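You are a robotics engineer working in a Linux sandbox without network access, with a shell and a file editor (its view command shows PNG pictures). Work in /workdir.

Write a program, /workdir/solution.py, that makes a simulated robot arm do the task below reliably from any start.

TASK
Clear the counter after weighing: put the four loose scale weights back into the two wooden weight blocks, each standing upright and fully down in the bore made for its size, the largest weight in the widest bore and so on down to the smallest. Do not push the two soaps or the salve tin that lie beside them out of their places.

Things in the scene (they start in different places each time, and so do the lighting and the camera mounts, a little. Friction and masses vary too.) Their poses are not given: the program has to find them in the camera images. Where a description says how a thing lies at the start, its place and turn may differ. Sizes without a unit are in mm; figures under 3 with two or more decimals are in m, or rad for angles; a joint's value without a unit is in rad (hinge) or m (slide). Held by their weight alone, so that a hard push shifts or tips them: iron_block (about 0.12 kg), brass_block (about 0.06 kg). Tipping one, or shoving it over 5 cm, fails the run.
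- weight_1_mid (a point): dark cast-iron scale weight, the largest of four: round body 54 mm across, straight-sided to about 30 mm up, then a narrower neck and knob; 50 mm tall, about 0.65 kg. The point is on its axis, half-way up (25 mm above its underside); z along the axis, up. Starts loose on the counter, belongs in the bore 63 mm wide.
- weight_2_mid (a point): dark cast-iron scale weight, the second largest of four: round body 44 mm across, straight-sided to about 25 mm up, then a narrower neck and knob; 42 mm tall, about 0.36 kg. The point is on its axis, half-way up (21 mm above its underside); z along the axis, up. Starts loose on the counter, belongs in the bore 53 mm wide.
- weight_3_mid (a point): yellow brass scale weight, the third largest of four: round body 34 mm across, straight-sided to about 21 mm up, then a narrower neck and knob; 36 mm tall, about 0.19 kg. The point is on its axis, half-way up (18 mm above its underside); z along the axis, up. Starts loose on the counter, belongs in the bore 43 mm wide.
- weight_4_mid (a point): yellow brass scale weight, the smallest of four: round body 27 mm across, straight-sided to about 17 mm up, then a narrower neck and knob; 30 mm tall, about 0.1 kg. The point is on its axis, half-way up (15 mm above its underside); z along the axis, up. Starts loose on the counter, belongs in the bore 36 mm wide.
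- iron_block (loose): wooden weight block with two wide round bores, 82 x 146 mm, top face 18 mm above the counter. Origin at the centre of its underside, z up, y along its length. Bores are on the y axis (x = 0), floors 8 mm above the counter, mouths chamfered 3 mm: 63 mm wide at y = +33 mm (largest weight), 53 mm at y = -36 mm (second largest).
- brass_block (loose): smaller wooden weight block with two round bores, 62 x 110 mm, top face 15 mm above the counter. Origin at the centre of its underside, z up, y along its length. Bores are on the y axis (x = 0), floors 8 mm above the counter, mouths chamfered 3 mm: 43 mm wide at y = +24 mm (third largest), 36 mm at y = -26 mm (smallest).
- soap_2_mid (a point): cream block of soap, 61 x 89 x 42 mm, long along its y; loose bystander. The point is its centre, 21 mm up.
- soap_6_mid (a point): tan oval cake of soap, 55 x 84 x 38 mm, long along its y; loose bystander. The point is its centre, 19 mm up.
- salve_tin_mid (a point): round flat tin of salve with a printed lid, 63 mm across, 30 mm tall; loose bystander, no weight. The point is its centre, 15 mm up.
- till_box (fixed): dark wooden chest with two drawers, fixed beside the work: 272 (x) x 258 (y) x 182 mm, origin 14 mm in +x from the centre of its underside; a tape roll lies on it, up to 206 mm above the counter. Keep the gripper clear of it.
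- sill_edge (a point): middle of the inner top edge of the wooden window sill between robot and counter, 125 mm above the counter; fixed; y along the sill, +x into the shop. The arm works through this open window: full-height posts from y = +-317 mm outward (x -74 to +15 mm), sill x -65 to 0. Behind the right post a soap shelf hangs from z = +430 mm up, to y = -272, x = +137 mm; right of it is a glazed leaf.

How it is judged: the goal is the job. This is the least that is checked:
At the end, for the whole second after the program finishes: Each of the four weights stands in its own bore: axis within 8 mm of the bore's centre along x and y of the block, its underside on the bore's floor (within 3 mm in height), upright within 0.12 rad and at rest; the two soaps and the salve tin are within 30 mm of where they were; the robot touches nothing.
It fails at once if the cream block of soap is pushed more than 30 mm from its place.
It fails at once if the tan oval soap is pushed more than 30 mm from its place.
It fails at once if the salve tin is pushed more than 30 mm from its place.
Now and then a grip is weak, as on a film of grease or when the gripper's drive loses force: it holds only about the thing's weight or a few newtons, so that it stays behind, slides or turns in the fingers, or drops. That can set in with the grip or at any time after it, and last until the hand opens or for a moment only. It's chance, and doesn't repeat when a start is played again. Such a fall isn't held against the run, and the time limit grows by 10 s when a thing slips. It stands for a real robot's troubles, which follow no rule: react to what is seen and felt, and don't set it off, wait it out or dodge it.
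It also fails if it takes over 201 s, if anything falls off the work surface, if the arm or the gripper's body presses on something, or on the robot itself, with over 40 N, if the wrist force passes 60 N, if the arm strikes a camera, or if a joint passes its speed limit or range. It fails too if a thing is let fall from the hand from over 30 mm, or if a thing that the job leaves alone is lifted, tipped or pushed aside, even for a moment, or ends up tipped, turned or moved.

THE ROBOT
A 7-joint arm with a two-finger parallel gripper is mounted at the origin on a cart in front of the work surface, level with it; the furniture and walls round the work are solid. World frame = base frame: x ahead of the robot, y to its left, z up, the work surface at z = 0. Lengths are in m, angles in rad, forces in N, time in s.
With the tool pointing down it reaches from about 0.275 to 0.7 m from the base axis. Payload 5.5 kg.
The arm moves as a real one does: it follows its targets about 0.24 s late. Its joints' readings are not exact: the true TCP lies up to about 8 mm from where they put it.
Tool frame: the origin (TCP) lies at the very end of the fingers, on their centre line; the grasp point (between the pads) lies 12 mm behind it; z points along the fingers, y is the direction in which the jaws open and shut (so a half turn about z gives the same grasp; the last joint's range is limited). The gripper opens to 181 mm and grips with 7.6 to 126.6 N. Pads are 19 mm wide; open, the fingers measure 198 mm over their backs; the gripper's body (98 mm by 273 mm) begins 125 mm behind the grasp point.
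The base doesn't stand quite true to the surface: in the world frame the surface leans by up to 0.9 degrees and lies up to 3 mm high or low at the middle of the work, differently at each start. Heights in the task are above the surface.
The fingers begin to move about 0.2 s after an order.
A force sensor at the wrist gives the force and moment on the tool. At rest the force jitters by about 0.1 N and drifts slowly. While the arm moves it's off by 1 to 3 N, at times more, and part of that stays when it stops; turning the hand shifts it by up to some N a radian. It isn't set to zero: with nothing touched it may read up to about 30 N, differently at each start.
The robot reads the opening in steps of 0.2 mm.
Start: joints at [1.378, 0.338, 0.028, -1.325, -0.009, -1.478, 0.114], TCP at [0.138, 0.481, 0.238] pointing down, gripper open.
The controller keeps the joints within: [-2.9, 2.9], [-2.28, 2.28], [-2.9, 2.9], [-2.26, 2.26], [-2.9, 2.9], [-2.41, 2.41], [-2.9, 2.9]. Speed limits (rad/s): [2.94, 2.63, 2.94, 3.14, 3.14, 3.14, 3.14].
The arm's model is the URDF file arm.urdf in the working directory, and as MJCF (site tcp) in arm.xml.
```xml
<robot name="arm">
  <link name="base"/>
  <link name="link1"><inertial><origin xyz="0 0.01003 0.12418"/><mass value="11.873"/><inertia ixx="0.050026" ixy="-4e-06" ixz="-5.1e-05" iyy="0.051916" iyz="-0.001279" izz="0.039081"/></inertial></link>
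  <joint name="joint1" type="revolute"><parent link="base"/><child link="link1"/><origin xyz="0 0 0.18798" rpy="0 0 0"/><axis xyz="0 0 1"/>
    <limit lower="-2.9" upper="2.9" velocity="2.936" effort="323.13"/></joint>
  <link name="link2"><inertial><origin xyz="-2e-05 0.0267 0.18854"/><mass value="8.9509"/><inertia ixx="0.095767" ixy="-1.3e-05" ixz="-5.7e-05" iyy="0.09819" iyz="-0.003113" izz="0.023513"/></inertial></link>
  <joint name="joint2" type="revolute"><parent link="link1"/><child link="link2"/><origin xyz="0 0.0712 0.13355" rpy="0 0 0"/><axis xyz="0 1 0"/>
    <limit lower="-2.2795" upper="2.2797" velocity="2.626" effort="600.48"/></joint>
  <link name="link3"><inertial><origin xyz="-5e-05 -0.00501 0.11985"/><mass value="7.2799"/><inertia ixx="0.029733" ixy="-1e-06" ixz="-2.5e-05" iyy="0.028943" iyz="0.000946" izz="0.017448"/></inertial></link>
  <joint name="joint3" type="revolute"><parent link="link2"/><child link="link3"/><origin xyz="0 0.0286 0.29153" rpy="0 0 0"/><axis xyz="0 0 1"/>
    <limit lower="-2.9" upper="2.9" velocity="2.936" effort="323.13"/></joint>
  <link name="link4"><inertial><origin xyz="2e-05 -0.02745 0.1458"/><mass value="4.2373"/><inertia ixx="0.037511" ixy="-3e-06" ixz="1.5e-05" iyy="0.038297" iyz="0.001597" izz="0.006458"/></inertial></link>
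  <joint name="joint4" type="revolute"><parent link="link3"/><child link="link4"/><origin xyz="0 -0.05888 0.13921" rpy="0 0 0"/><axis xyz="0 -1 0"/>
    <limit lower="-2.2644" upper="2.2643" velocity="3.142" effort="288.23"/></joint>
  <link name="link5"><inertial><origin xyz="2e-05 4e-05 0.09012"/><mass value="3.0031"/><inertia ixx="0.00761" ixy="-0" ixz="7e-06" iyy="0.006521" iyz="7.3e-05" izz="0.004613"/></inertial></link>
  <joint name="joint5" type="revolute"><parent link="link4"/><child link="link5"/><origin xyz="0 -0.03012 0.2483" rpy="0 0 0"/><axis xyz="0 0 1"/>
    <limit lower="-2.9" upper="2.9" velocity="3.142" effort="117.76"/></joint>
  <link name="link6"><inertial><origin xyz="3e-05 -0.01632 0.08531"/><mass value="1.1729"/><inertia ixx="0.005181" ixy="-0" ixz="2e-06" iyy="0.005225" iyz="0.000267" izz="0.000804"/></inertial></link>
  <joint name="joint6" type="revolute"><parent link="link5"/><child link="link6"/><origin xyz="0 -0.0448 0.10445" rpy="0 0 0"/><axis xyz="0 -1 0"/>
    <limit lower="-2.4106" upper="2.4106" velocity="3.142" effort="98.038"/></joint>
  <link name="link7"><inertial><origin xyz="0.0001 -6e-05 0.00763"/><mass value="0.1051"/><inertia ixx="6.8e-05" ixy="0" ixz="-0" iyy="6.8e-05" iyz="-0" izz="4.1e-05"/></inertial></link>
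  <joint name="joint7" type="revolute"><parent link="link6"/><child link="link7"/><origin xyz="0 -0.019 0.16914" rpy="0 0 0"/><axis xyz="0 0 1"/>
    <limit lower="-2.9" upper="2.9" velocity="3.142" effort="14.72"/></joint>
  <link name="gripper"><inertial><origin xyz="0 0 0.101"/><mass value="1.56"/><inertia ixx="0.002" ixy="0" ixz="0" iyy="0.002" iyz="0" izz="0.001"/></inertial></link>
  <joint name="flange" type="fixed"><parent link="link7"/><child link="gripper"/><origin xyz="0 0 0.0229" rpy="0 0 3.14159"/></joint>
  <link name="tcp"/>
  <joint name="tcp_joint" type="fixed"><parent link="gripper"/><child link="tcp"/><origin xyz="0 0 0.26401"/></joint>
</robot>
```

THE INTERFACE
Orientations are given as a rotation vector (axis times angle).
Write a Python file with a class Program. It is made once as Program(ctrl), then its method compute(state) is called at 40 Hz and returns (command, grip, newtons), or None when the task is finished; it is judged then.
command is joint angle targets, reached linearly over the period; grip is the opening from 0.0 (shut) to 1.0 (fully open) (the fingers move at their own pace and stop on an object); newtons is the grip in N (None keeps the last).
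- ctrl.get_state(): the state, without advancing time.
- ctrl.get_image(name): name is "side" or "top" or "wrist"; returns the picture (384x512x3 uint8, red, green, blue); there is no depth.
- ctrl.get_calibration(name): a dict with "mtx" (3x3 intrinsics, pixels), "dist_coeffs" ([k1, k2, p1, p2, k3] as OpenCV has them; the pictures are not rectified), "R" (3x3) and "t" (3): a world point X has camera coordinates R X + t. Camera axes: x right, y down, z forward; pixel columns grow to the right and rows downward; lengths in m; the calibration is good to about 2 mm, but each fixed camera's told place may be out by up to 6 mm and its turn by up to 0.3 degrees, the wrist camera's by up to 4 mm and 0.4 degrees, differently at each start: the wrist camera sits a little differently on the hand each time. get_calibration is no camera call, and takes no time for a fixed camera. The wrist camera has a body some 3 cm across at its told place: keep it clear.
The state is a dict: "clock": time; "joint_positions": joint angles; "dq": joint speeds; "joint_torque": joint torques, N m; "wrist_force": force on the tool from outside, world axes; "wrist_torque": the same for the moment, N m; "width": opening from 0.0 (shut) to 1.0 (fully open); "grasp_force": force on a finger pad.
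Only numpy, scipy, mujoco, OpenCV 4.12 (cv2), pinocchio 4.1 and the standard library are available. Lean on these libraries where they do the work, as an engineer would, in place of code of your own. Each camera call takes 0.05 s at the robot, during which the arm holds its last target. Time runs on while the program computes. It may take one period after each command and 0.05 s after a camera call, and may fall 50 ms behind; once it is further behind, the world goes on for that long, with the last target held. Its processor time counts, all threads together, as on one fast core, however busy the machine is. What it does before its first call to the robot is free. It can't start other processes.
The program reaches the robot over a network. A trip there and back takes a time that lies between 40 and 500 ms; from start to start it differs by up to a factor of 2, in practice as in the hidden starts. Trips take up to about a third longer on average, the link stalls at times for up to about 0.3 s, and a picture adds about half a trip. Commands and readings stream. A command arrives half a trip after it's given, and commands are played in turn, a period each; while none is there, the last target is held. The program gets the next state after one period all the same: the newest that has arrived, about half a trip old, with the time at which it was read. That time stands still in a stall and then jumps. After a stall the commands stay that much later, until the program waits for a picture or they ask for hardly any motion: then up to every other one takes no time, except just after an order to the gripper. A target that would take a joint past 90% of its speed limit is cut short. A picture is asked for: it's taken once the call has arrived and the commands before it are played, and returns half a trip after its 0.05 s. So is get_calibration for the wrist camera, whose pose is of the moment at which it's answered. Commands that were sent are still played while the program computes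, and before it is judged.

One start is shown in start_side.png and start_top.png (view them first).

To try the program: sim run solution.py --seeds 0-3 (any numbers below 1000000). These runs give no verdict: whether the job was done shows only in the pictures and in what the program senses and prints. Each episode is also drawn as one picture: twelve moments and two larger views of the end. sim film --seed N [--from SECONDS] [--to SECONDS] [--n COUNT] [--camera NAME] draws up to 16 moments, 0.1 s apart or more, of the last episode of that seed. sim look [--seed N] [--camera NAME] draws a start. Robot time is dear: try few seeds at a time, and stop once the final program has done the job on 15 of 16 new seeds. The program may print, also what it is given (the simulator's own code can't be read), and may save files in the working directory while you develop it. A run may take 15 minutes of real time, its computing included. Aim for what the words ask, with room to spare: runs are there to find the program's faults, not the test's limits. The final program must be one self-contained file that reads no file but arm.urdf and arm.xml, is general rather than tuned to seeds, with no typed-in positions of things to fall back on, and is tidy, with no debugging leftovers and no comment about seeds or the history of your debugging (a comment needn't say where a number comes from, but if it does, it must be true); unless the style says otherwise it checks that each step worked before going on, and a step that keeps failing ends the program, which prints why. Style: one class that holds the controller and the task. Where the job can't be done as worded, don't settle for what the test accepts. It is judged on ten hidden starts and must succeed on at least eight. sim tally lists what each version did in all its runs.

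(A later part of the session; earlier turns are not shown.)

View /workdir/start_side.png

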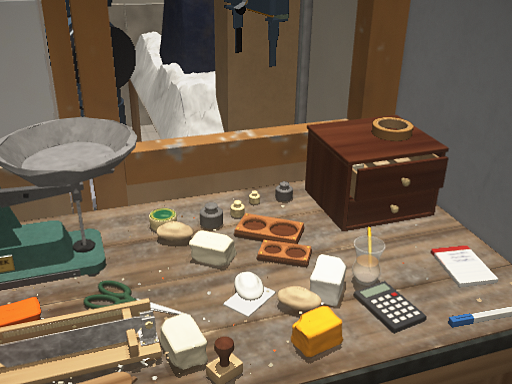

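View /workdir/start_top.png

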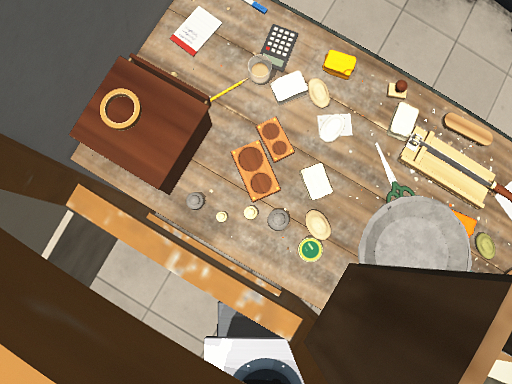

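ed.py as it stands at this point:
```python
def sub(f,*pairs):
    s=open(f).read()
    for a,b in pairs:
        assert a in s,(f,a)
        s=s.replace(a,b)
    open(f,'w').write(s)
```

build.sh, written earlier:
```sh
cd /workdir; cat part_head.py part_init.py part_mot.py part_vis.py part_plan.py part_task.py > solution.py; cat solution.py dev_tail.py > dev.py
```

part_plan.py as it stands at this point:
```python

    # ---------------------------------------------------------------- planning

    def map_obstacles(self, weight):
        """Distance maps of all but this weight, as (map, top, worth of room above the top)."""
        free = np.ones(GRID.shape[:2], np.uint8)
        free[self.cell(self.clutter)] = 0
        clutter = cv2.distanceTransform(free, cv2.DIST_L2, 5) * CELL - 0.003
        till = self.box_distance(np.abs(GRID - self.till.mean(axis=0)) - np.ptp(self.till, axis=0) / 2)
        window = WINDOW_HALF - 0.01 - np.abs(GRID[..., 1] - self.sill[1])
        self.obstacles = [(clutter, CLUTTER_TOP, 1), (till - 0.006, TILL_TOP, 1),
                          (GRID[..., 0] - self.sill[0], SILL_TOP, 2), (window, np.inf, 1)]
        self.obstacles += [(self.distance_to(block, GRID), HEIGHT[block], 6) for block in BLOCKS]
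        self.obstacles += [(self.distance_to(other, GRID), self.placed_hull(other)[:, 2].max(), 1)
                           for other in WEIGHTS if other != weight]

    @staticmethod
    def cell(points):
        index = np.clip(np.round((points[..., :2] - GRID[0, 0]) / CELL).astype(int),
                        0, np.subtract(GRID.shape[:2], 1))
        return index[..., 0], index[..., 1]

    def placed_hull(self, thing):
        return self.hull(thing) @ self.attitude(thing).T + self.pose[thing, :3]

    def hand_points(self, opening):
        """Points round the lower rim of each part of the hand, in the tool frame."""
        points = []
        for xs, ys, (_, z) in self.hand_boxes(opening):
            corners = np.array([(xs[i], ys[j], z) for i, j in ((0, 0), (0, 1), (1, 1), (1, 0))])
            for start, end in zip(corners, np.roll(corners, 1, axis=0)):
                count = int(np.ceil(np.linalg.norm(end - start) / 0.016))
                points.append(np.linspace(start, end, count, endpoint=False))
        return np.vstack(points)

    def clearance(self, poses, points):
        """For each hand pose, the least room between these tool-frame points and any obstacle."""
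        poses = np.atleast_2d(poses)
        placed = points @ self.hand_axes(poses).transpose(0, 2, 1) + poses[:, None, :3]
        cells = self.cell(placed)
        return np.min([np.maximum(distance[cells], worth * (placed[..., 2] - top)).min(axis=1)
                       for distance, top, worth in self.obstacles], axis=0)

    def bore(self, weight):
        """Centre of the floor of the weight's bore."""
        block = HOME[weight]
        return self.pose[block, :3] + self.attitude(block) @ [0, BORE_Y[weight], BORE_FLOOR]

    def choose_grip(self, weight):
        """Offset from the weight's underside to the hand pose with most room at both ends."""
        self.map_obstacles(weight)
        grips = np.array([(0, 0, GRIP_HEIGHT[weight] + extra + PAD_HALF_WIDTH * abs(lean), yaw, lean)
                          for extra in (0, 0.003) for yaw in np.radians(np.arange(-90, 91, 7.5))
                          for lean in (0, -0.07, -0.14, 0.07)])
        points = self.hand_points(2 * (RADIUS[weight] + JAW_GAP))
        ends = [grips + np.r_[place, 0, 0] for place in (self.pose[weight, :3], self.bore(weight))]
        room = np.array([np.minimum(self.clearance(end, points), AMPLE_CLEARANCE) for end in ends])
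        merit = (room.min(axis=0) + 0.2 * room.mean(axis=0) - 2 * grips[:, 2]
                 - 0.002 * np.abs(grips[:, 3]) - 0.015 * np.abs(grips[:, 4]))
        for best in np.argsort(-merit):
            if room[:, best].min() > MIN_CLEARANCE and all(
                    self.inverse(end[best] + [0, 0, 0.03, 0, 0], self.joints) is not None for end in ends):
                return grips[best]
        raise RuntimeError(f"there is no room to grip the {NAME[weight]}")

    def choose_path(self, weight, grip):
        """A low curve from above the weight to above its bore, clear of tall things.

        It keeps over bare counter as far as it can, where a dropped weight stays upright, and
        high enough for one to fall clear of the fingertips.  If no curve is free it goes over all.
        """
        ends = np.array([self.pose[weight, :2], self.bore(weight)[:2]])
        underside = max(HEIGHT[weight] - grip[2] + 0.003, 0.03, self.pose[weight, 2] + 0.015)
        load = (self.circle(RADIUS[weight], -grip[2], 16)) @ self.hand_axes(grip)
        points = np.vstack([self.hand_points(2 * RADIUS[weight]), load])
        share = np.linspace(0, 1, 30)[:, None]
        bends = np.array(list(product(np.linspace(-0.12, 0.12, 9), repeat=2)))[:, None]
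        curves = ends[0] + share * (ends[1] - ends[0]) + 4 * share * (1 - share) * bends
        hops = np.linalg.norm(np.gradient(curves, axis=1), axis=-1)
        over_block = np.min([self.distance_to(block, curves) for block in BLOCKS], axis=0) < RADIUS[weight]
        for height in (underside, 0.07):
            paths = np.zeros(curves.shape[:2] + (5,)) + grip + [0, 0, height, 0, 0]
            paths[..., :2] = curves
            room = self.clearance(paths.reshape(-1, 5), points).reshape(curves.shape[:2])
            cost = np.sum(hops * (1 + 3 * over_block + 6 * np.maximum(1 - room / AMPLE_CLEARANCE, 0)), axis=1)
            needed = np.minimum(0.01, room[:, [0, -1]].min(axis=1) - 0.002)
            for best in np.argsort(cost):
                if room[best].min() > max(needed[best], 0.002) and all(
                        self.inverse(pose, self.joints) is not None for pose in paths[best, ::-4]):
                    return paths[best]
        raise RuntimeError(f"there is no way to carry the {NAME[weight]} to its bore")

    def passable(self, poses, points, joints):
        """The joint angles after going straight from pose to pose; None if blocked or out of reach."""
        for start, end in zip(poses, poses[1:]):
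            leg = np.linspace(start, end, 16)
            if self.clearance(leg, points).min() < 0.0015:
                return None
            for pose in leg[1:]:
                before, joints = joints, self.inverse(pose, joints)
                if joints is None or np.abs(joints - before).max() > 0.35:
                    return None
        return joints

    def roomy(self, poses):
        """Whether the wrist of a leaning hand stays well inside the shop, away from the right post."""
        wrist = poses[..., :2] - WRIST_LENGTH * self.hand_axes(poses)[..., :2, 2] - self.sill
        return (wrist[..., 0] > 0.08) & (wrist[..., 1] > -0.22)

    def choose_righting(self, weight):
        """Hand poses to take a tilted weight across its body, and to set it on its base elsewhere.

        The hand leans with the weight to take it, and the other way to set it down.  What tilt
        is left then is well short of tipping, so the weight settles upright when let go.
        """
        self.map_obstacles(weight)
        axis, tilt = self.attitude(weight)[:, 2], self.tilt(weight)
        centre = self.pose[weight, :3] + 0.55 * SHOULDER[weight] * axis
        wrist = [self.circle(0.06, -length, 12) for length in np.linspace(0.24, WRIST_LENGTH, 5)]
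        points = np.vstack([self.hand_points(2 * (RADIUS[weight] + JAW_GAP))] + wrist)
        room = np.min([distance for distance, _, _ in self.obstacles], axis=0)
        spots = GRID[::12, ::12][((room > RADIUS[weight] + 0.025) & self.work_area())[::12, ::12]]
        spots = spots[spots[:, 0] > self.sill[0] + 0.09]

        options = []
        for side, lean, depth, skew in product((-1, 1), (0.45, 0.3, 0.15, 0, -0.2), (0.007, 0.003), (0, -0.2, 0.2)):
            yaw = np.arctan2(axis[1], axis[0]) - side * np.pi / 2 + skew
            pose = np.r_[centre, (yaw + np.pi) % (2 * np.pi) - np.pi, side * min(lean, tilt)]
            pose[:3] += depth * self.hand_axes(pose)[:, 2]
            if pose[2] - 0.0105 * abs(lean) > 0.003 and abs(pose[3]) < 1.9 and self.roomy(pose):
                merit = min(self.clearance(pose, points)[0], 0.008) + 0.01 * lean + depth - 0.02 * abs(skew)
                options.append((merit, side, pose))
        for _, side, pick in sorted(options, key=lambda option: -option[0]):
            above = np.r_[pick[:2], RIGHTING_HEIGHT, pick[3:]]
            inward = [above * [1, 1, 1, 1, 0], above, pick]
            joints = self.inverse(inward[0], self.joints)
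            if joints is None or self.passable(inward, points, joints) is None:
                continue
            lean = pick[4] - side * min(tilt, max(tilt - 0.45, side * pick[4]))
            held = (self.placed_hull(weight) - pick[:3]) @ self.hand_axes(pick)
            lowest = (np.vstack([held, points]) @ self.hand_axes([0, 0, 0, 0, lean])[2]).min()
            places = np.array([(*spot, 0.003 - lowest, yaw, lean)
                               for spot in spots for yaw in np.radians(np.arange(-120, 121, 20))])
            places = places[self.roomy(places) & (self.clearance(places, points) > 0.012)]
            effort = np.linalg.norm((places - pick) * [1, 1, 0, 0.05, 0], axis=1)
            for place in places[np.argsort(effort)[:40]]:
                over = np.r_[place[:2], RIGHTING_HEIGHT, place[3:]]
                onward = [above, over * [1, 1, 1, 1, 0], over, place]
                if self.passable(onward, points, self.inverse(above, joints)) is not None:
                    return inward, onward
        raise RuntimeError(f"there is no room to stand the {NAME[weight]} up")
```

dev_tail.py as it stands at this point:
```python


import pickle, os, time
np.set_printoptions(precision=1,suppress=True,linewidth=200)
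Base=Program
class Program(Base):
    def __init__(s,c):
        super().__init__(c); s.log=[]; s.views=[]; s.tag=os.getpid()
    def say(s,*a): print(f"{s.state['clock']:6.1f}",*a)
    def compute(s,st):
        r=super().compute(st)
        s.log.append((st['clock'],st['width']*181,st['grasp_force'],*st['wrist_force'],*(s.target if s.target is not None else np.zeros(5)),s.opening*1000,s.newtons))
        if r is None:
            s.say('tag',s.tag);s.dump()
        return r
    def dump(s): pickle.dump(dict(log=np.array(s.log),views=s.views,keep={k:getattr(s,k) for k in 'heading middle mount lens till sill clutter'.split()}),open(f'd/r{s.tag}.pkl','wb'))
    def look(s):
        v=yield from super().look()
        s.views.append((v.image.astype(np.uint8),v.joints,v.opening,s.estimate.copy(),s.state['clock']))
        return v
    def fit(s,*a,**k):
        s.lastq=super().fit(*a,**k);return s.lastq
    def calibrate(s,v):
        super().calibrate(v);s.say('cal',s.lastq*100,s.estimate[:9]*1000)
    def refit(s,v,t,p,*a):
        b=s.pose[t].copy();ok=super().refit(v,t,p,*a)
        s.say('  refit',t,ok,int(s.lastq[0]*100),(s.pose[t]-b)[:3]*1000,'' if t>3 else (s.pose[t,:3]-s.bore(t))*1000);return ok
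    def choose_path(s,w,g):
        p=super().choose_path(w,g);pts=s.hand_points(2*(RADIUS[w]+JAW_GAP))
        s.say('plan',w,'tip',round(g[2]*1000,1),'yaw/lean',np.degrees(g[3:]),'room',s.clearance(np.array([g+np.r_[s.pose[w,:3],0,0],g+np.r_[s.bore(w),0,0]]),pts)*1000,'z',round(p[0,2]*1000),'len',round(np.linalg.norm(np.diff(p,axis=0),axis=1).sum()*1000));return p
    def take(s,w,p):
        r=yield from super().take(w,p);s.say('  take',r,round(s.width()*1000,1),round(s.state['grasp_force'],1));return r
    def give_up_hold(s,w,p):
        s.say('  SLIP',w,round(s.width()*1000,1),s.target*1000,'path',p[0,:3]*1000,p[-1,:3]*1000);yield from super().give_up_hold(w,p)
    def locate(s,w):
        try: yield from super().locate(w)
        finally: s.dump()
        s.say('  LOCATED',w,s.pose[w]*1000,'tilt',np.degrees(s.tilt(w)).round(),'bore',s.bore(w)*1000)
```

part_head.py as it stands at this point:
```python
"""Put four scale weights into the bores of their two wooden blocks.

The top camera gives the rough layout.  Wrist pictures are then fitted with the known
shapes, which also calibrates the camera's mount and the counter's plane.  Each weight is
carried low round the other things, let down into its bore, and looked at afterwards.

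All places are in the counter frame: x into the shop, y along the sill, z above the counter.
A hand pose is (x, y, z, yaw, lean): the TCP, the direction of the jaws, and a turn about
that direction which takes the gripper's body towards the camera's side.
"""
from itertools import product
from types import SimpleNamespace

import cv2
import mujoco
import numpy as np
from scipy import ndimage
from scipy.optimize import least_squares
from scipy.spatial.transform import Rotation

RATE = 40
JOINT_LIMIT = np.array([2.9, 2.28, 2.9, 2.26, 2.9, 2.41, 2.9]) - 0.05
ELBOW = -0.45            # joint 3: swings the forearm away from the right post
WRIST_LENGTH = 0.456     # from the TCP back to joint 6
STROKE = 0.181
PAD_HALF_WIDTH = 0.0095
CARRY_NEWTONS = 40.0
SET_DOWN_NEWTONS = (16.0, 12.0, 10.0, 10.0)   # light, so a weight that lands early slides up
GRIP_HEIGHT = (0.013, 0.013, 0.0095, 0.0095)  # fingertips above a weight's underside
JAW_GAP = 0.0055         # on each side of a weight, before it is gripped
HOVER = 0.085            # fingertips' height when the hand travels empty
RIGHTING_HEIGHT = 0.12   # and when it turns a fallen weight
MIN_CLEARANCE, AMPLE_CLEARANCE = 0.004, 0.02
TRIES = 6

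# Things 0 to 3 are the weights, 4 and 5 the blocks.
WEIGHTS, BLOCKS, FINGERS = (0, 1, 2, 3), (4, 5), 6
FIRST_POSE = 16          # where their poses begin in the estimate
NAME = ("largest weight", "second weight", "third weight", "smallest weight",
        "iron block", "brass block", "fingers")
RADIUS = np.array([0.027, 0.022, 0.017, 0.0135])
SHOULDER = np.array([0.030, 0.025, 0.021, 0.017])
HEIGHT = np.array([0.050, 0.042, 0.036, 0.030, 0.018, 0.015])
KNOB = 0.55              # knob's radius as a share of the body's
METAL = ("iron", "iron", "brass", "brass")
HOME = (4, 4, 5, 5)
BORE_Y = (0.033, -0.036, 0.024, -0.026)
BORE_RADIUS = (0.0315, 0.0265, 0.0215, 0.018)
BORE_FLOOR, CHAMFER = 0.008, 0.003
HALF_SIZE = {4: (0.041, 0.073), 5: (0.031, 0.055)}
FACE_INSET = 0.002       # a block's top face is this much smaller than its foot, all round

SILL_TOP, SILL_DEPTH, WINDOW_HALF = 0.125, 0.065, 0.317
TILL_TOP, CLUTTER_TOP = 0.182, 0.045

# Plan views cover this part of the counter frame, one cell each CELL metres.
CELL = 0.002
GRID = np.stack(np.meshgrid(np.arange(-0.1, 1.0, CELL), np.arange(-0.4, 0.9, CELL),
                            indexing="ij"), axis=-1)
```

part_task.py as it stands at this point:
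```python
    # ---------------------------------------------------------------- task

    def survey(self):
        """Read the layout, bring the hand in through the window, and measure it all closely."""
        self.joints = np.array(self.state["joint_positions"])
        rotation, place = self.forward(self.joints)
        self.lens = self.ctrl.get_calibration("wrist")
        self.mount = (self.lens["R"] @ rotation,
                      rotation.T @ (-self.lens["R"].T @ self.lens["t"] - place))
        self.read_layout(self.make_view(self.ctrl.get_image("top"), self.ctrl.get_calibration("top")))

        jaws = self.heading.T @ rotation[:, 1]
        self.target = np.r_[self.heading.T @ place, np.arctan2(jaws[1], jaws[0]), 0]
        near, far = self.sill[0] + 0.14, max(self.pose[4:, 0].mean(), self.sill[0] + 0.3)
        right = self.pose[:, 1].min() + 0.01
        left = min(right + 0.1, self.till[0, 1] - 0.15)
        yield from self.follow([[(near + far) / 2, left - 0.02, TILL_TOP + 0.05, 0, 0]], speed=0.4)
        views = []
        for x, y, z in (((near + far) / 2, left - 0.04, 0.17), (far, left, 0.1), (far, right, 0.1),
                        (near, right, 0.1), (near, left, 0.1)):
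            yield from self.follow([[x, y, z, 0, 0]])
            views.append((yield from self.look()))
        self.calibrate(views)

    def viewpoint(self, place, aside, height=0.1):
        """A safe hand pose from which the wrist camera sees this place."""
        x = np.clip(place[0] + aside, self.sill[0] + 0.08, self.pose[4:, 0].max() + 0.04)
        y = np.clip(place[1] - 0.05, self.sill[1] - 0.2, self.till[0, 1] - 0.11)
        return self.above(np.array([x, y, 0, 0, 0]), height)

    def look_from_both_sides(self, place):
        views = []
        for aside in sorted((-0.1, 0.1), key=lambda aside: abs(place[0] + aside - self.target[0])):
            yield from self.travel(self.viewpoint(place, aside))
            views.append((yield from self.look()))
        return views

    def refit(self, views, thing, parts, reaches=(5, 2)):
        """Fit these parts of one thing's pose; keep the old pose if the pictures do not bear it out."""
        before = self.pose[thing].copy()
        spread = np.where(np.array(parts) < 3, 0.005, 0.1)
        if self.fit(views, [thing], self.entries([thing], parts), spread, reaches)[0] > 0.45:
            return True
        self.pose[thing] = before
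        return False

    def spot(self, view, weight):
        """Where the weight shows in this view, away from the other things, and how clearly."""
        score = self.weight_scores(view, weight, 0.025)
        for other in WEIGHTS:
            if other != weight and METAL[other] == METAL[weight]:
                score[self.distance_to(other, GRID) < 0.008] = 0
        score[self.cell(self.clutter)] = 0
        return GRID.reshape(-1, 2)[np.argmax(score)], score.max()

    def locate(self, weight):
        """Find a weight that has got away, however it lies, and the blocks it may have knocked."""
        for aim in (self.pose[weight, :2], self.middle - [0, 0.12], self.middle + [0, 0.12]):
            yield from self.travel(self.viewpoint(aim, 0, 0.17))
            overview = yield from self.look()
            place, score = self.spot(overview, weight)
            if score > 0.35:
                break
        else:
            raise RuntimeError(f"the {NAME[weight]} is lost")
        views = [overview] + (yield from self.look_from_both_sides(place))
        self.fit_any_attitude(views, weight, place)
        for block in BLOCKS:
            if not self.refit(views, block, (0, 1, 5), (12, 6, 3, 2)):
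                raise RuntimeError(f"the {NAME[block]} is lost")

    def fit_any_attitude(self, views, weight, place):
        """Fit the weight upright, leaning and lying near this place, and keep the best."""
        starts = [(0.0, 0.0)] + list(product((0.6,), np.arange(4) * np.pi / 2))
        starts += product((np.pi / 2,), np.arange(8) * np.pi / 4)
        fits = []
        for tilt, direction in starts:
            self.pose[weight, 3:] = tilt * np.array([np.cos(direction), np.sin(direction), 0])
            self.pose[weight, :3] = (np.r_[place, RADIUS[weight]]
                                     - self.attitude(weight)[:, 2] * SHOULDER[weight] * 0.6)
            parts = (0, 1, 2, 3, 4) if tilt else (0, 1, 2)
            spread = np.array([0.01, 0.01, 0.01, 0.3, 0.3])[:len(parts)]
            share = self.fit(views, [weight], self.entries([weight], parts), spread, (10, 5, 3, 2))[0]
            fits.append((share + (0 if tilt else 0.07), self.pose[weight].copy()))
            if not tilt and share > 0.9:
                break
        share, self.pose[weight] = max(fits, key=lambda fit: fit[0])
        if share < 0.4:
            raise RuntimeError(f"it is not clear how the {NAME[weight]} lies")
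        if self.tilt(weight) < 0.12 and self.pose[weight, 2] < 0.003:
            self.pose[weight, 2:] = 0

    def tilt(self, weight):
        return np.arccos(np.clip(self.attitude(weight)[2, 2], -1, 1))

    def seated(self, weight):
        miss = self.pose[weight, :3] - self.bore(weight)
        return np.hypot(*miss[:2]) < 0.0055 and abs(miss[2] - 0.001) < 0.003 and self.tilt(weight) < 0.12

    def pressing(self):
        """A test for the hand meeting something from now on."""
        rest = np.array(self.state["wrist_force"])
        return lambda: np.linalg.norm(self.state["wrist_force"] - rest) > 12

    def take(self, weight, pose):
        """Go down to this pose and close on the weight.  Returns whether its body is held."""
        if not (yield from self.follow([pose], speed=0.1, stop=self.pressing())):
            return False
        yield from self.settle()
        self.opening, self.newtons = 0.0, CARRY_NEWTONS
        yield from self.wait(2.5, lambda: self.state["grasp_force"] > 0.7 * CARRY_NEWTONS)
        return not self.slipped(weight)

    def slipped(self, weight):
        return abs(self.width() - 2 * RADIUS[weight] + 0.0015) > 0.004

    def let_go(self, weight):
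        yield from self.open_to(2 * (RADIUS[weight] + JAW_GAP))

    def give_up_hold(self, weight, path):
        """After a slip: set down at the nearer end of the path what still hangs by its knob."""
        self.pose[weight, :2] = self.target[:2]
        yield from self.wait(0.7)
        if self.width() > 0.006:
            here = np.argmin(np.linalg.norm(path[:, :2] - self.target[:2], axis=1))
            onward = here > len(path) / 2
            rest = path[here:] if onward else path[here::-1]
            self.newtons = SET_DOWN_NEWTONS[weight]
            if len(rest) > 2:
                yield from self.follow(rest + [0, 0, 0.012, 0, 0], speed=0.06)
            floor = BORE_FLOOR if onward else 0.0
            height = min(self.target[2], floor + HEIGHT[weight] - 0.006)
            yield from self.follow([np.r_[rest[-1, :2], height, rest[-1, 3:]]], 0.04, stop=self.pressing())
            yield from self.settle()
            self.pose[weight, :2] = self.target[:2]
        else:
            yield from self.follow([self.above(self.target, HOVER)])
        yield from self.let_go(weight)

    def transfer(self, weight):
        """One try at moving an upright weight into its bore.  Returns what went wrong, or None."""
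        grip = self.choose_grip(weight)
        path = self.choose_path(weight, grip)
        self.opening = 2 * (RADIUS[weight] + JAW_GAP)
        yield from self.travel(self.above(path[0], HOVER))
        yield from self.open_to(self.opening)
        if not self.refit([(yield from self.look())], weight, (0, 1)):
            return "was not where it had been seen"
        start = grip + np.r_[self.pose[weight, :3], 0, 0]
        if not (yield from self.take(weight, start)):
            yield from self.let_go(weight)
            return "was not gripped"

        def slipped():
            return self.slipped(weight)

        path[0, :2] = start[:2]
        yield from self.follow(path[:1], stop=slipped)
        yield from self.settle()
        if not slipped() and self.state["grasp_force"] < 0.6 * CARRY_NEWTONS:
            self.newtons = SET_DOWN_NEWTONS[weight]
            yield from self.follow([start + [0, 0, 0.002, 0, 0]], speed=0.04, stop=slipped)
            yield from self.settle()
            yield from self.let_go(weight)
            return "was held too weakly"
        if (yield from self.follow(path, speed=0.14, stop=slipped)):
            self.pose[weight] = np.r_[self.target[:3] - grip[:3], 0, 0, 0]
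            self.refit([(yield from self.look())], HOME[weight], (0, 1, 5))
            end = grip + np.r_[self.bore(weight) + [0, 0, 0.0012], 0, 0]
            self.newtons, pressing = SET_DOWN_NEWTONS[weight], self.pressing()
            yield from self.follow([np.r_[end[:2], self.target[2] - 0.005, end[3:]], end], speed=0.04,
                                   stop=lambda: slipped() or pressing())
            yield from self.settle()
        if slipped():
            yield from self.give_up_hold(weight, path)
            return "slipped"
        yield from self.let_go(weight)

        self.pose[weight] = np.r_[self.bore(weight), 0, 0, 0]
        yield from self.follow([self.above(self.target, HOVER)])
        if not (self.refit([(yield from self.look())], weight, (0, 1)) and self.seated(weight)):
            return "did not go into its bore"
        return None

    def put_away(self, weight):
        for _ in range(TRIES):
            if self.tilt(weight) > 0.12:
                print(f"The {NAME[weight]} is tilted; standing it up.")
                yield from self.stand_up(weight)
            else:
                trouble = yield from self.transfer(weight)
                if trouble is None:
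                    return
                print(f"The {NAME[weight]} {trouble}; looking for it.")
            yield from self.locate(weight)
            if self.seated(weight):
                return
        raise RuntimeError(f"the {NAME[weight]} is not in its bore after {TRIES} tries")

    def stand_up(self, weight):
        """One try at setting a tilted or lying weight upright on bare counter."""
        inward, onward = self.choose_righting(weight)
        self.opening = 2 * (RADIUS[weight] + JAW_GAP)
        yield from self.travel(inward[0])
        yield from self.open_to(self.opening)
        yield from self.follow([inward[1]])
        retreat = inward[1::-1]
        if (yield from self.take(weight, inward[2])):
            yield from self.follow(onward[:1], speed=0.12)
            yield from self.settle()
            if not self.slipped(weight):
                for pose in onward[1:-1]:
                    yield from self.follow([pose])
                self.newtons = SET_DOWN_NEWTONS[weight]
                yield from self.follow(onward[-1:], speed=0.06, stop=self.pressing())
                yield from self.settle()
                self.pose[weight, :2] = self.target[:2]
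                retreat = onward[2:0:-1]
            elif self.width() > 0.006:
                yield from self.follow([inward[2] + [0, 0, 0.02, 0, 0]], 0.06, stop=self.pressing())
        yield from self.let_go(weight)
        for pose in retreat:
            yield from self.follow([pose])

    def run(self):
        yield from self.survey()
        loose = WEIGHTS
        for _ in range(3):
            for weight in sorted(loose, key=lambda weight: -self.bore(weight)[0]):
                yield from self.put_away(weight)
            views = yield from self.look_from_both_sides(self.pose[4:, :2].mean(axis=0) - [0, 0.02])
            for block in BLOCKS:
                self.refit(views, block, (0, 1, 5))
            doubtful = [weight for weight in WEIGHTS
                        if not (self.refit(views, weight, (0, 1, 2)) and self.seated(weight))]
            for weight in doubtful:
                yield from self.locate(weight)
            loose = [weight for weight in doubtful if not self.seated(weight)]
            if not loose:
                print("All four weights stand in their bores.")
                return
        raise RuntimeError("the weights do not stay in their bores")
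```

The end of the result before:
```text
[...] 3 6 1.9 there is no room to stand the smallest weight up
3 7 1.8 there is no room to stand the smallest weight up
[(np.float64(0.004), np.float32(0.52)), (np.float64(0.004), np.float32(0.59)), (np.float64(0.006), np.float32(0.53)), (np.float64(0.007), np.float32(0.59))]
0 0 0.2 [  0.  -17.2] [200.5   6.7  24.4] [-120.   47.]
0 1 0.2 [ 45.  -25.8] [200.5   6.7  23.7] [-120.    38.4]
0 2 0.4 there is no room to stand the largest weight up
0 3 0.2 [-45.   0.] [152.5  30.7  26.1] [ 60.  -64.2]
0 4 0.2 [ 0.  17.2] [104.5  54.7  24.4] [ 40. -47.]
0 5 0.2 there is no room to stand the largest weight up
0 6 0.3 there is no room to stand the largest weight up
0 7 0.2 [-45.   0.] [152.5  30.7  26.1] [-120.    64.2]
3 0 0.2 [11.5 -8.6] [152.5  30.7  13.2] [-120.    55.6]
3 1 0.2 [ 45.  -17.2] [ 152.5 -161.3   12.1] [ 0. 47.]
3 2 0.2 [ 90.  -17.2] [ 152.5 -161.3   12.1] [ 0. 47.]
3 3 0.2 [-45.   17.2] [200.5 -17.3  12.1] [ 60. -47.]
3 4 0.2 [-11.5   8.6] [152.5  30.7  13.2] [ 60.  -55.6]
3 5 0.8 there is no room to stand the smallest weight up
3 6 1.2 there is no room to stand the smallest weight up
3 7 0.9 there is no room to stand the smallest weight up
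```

```bash
cd /workdir; python - <<'E'
from ed import sub
sub('part_plan.py',("        points = np.vstack([self.hand_points(2 * (RADIUS[weight] + JAW_GAP))] + wrist)\n",
"""        camera = self.mount[1] + np.array(list(product((-0.02, 0.02), repeat=3)))
        points = np.vstack([self.hand_points(2 * (RADIUS[weight] + JAW_GAP)), camera] + wrist)
"""),
("spots[spots[:, 0] > self.sill[0] + 0.09]","spots[(spots[:, 0] > self.sill[0] + 0.09) & (spots[:, 0] < self.pose[4:, 0].mean())]"))
sub('dev_tail.py',("""        s.say('  refit',t,ok""","""        if not ok or s.lastq[0]<.7 or abs(s.pose[t]-b)[:2].max()>.0015 or abs(s.pose[t]-b)[2]>.0025: s.say('  refit',t,ok"""),
("r=yield from super().take(w,p);s.say(","r=yield from super().take(w,p)\n        if not r or s.state['grasp_force']<28: s.say("),(",1));return r",",1))\n        return r"))
E
sh build.sh; sim run dev.py --seeds 0,7,9,14,16,17,20,23
```

```text
seed 0: ran (32.09 s, 3.82 s of it while the program computed)
  peaks (forces smoothed over 0.04 s; joint_speed as a share of its limit): {'wrist_N': 1.55, 'joint_speed': 0.31}
  printed:
      17.5 cal [ 98.3  98.4  98.5  97.7  85.4  95.9 100. ] [ 1.4 -0.1  2.3 -2.5 -3.6 -4.5  7.2  6.   3.6]
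      17.5 plan 2 tip 13.2 yaw/lean [37.5 -4. ] room [20.4 22.2] z 43 len 271
    The third weight was not where it had been seen; looking for it.
    Stopped: the iron block is lost
      30.5 tag 1947
seed 7: ran (29.94 s, 3.7 s of it while the program computed)
  peaks (forces smoothed over 0.04 s; joint_speed as a share of its limit): {'wrist_N': 1.54, 'joint_speed': 0.28}
  printed:
      16.8 cal [ 99.5  96.9  94.7  98.   87.   92.8 100. ] [-1.3  2.7  2.  -6.9  1.6 -3.6 15.   1.9  2.6]
      16.8 plan 0 tip 13.0 yaw/lean [0. 0.] room [30.3 18. ] z 53 len 315
    The largest weight was not where it had been seen; looking for it.
    Stopped: the iron block is lost
      28.3 tag 1948
seed 9: ran (27.87 s, 3.57 s of it while the program computed)
  peaks (forces smoothed over 0.04 s; joint_speed as a share of its limit): {'wrist_N': 1.55, 'joint_speed': 0.28}
  printed:
      15.5 cal [ 92.5  96.3  90.   88.8  88.2  97.7 100. ] [-0.1 -0.8  2.5  2.3 -1.2  0.6 -9.   6.1  0.6]
      15.5 plan 0 tip 13.7 yaw/lean [ 0. -4.] room [22.1 17.6] z 53 len 220
    The largest weight was not where it had been seen; looking for it.
    Stopped: the iron block is lost
      26.3 tag 1952
seed 14: ran (30.11 s, 3.82 s of it while the program computed)
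  peaks (forces smoothed over 0.04 s; joint_speed as a share of its limit): {'wrist_N': 1.56, 'joint_speed': 0.28}
  printed:
      16.9 cal [ 99.5  99.5  90.   82.2  87.1  88.8 100. ] [ 0.8  0.5  1.8 -2.7 -1.2 -0.6  4.9 -6.8  2.6]
      16.9 plan 0 tip 14.3 yaw/lean [ 0. -8.] room [19.2 15.3] z 84 len 304
    The largest weight was not where it had been seen; looking for it.
    Stopped: the iron block is lost
      28.6 tag 1953
seed 16: ran (26.57 s, 3.86 s of it while the program computed)
  peaks (forces smoothed over 0.04 s; joint_speed as a share of its limit): {'wrist_N': 1.58, 'joint_speed': 0.28}
  printed:
      14.7 cal [100.   98.5  95.5  94.5  93.9  92.1  99.5] [ 1.2  1.8  2.8 -4.2 -0.4  1.2 -7.4  3.   2.5]
      14.7 plan 0 tip 14.3 yaw/lean [ 0. -8.] room [26.8 17.2] z 53 len 291
    The largest weight was not where it had been seen; looking for it.
    Stopped: the iron block is lost
      25.0 tag 1982
seed 17: ran (29.03 s, 4.1 s of it while the program computed)
  peaks (forces smoothed over 0.04 s; joint_speed as a share of its limit): {'wrist_N': 1.54, 'joint_speed': 0.34}
  printed:
      15.8 cal [100.  100.   91.   87.5  82.2  91.8 100. ] [-3.1  2.   4.  -2.4  1.3  4.4 10.6  8.6  2.2]
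      15.8 plan 2 tip 13.2 yaw/lean [45. -4.] room [19.6 23.4] z 83 len 347
    The third weight was not where it had been seen; looking for it.
    Stopped: the iron block is lost
      27.5 tag 1985
seed 20: ran (27.19 s, 3.92 s of it while the program computed)
  peaks (forces smoothed over 0.04 s; joint_speed as a share of its limit): {'wrist_N': 1.55, 'joint_speed': 0.29}
  printed:
      14.8 cal [ 98.   97.9  97.5  96.7  81.1  87.9 100. ] [ -1.2   1.1   2.5  -5.4  -1.8  -2.4  -1.1 -11.3   1.8]
      14.8 plan 0 tip 13.0 yaw/lean [7.5 0. ] room [18.2 18. ] z 83 len 312
    The largest weight was not where it had been seen; looking for it.
    Stopped: the iron block is lost
      25.7 tag 1988
seed 23: ran (31.62 s, 4.29 s of it while the program computed)
  peaks (forces smoothed over 0.04 s; joint_speed as a share of its limit): {'wrist_N': 1.52, 'joint_speed': 0.28}
  printed:
      17.8 cal [ 96.8  99.3  99.   87.5  84.9  93.6 100. ] [-0.6  1.7  4.1 -7.3  3.3  1.1 -1.4 -5.9  3.8]
      17.8 plan 2 tip 13.2 yaw/lean [ 0. -4.] room [20.3 18.9] z 43 len 245
    The third weight was not where it had been seen; looking for it.
    Stopped: the iron block is lost
      30.0 tag 1996
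seed 0 drawn, picture: /workdir/pics/film_45_0.png
seed 7 drawn, picture: /workdir/pics/film_45_7.png
seed 9 drawn, picture: /workdir/pics/film_45_9.png
seed 14 drawn, picture: /workdir/pics/film_45_14.png
seed 16 drawn, picture: /workdir/pics/film_45_16.png
seed 17 drawn, picture: /workdir/pics/film_45_17.png
seed 20 drawn, picture: /workdir/pics/film_45_20.png
seed 23 drawn, picture: /workdir/pics/film_45_23.png
8 run
```

```bash
cd /workdir; python - <<'E'
from ed import sub
sub('dev_tail.py',("*1000);return ok","*1000)\n        return ok"),("    def choose_path(s,w,g):\n        p=super().choose_path(w,g);pts","    def transfer(s,w):\n        g=s.choose_grip(w);s.report(w,g)\n        return (yield from super().transfer(w))\n    def report(s,w,g):\n        p=s.choose_path(w,g);pts"),(";return p\n","\n"))
sub('part_plan.py',("- 2 * grips[:, 2]","- 3 * grips[:, 2]"),("np.minimum(0.01, room","np.minimum(0.006, room"),("(underside, 0.07)","(underside, HIGH_CARRY)"))
sub('part_head.py',("0.004, 0.02","0.004, 0.015"),("MIN_CLEARANCE,","HIGH_CARRY = 0.068       # a weight's underside when it must pass over the others\nMIN_CLEARANCE,"))
sub('part_task.py',("""            for weight in sorted(loose, key=lambda weight: -self.bore(weight)[0]):
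                yield from self.put_away(weight)
""","""            while loose:
                weight = self.choose_next(loose)
                yield from self.put_away(weight)
                loose.remove(weight)
"""),("loose = WEIGHTS","loose = list(WEIGHTS)"))
open('part_plan.py','a').write('''    def choose_next(self, loose):
        """The weight with the farthest bore among those with room for a grip and a low path."""
        loose = sorted(loose, key=lambda weight: -self.bore(weight)[0])
        for weight in loose[:-1] + loose[-1:] * (len(loose) > 1):
            try:
                if self.choose_path(weight, self.choose_grip(weight))[0, 2] < HIGH_CARRY:
                    return weight
            except RuntimeError:
                continue
        return loose[0]

''')
sub('part_plan.py',("in loose[:-1] + loose[-1:] * (len(loose) > 1):","in loose:"))
E
sh build.sh; sim run dev.py --seeds 0,14,17,20
```

```text
seed 0: ran (91.35 s, 5.53 s of it while the program computed)
  peaks (forces smoothed over 0.04 s; joint_speed as a share of its limit): {'wrist_N': 9.02, 'joint_speed': 0.29}
  printed:
      17.3 cal [ 97.7  97.8  97.5  98.5  86.3  95.9 100. ] [ 1.3 -0.1  2.3 -2.8 -3.8 -4.5  7.5  6.   3.8]
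      17.3 plan 3 tip 9.5 yaw/lean [22.5  0. ] room [32.2 14.9] z 40 len 218
      35.4 plan 2 tip 12.5 yaw/lean [0. 0.] room [15.7 15. ] z 42 len 308
      52.9 plan 0 tip 13.0 yaw/lean [0. 0.] room [26. 18.] z 53 len 170
      69.0 plan 1 tip 13.0 yaw/lean [-37.5   0. ] room [16. 18.] z 45 len 108
    All four weights stand in their bores.
      89.7 tag 2093
seed 14: ran (36.51 s, 3.79 s of it while the program computed)
  peaks (forces smoothed over 0.04 s; joint_speed as a share of its limit): {'wrist_N': 9.17, 'joint_speed': 0.28}
  printed:
      16.9 cal [100.   99.5  91.   82.9  87.7  88.6 100. ] [ 0.7  0.7  1.8 -3.1 -0.6 -0.7  5.5 -7.2  2.6]
      16.9 plan 0 tip 14.3 yaw/lean [ 0. -8.] room [19.2 15.3] z 53 len 366
    Stopped: the arm does not arrive at its target
      34.8 tag 2091
seed 17: ran (82.08 s, 5.17 s of it while the program computed)
  peaks (forces smoothed over 0.04 s; joint_speed as a share of its limit): {'wrist_N': 10.81, 'joint_speed': 0.33}
  printed:
      15.7 cal [100.  100.   92.   86.5  82.2  92.  100. ] [-3.1  1.9  4.1 -2.4  1.1  4.4 11.1  8.9  1.6]
      15.7 plan 3 tip 10.8 yaw/lean [ 7.5 -8. ] room [27.6 13.8] z 41 len 218
      31.6 plan 2 tip 12.5 yaw/lean [0. 0.] room [16.6 15. ] z 42 len 341
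      47.9 plan 0 tip 13.0 yaw/lean [0. 0.] room [24.9 18. ] z 53 len 181
      62.7 plan 1 tip 13.0 yaw/lean [15.  0.] room [11.5 10. ] z 45 len 87
    All four weights stand in their bores.
      80.5 tag 2094
seed 20: ran (32.72 s, 3.93 s of it while the program computed)
  peaks (forces smoothed over 0.04 s; joint_speed as a share of its limit): {'wrist_N': 9.91, 'joint_speed': 0.28}
  printed:
      15.0 cal [ 97.   97.9  96.5  96.6  80.2  86.5 100. ] [ -1.6   1.3   2.4  -7.2  -1.   -2.6   0.6 -11.    2.6]
      15.0 plan 0 tip 13.0 yaw/lean [0. 0.] room [16.1 18. ] z 53 len 283
    Stopped: the arm does not arrive at its target
      31.2 tag 2096
seed 0 drawn, picture: /workdir/pics/film_49_0.png
seed 14 drawn, picture: /workdir/pics/film_49_14.png
seed 17 drawn, picture: /workdir/pics/film_49_17.png
seed 20 drawn, picture: /workdir/pics/film_49_20.png
4 run
```

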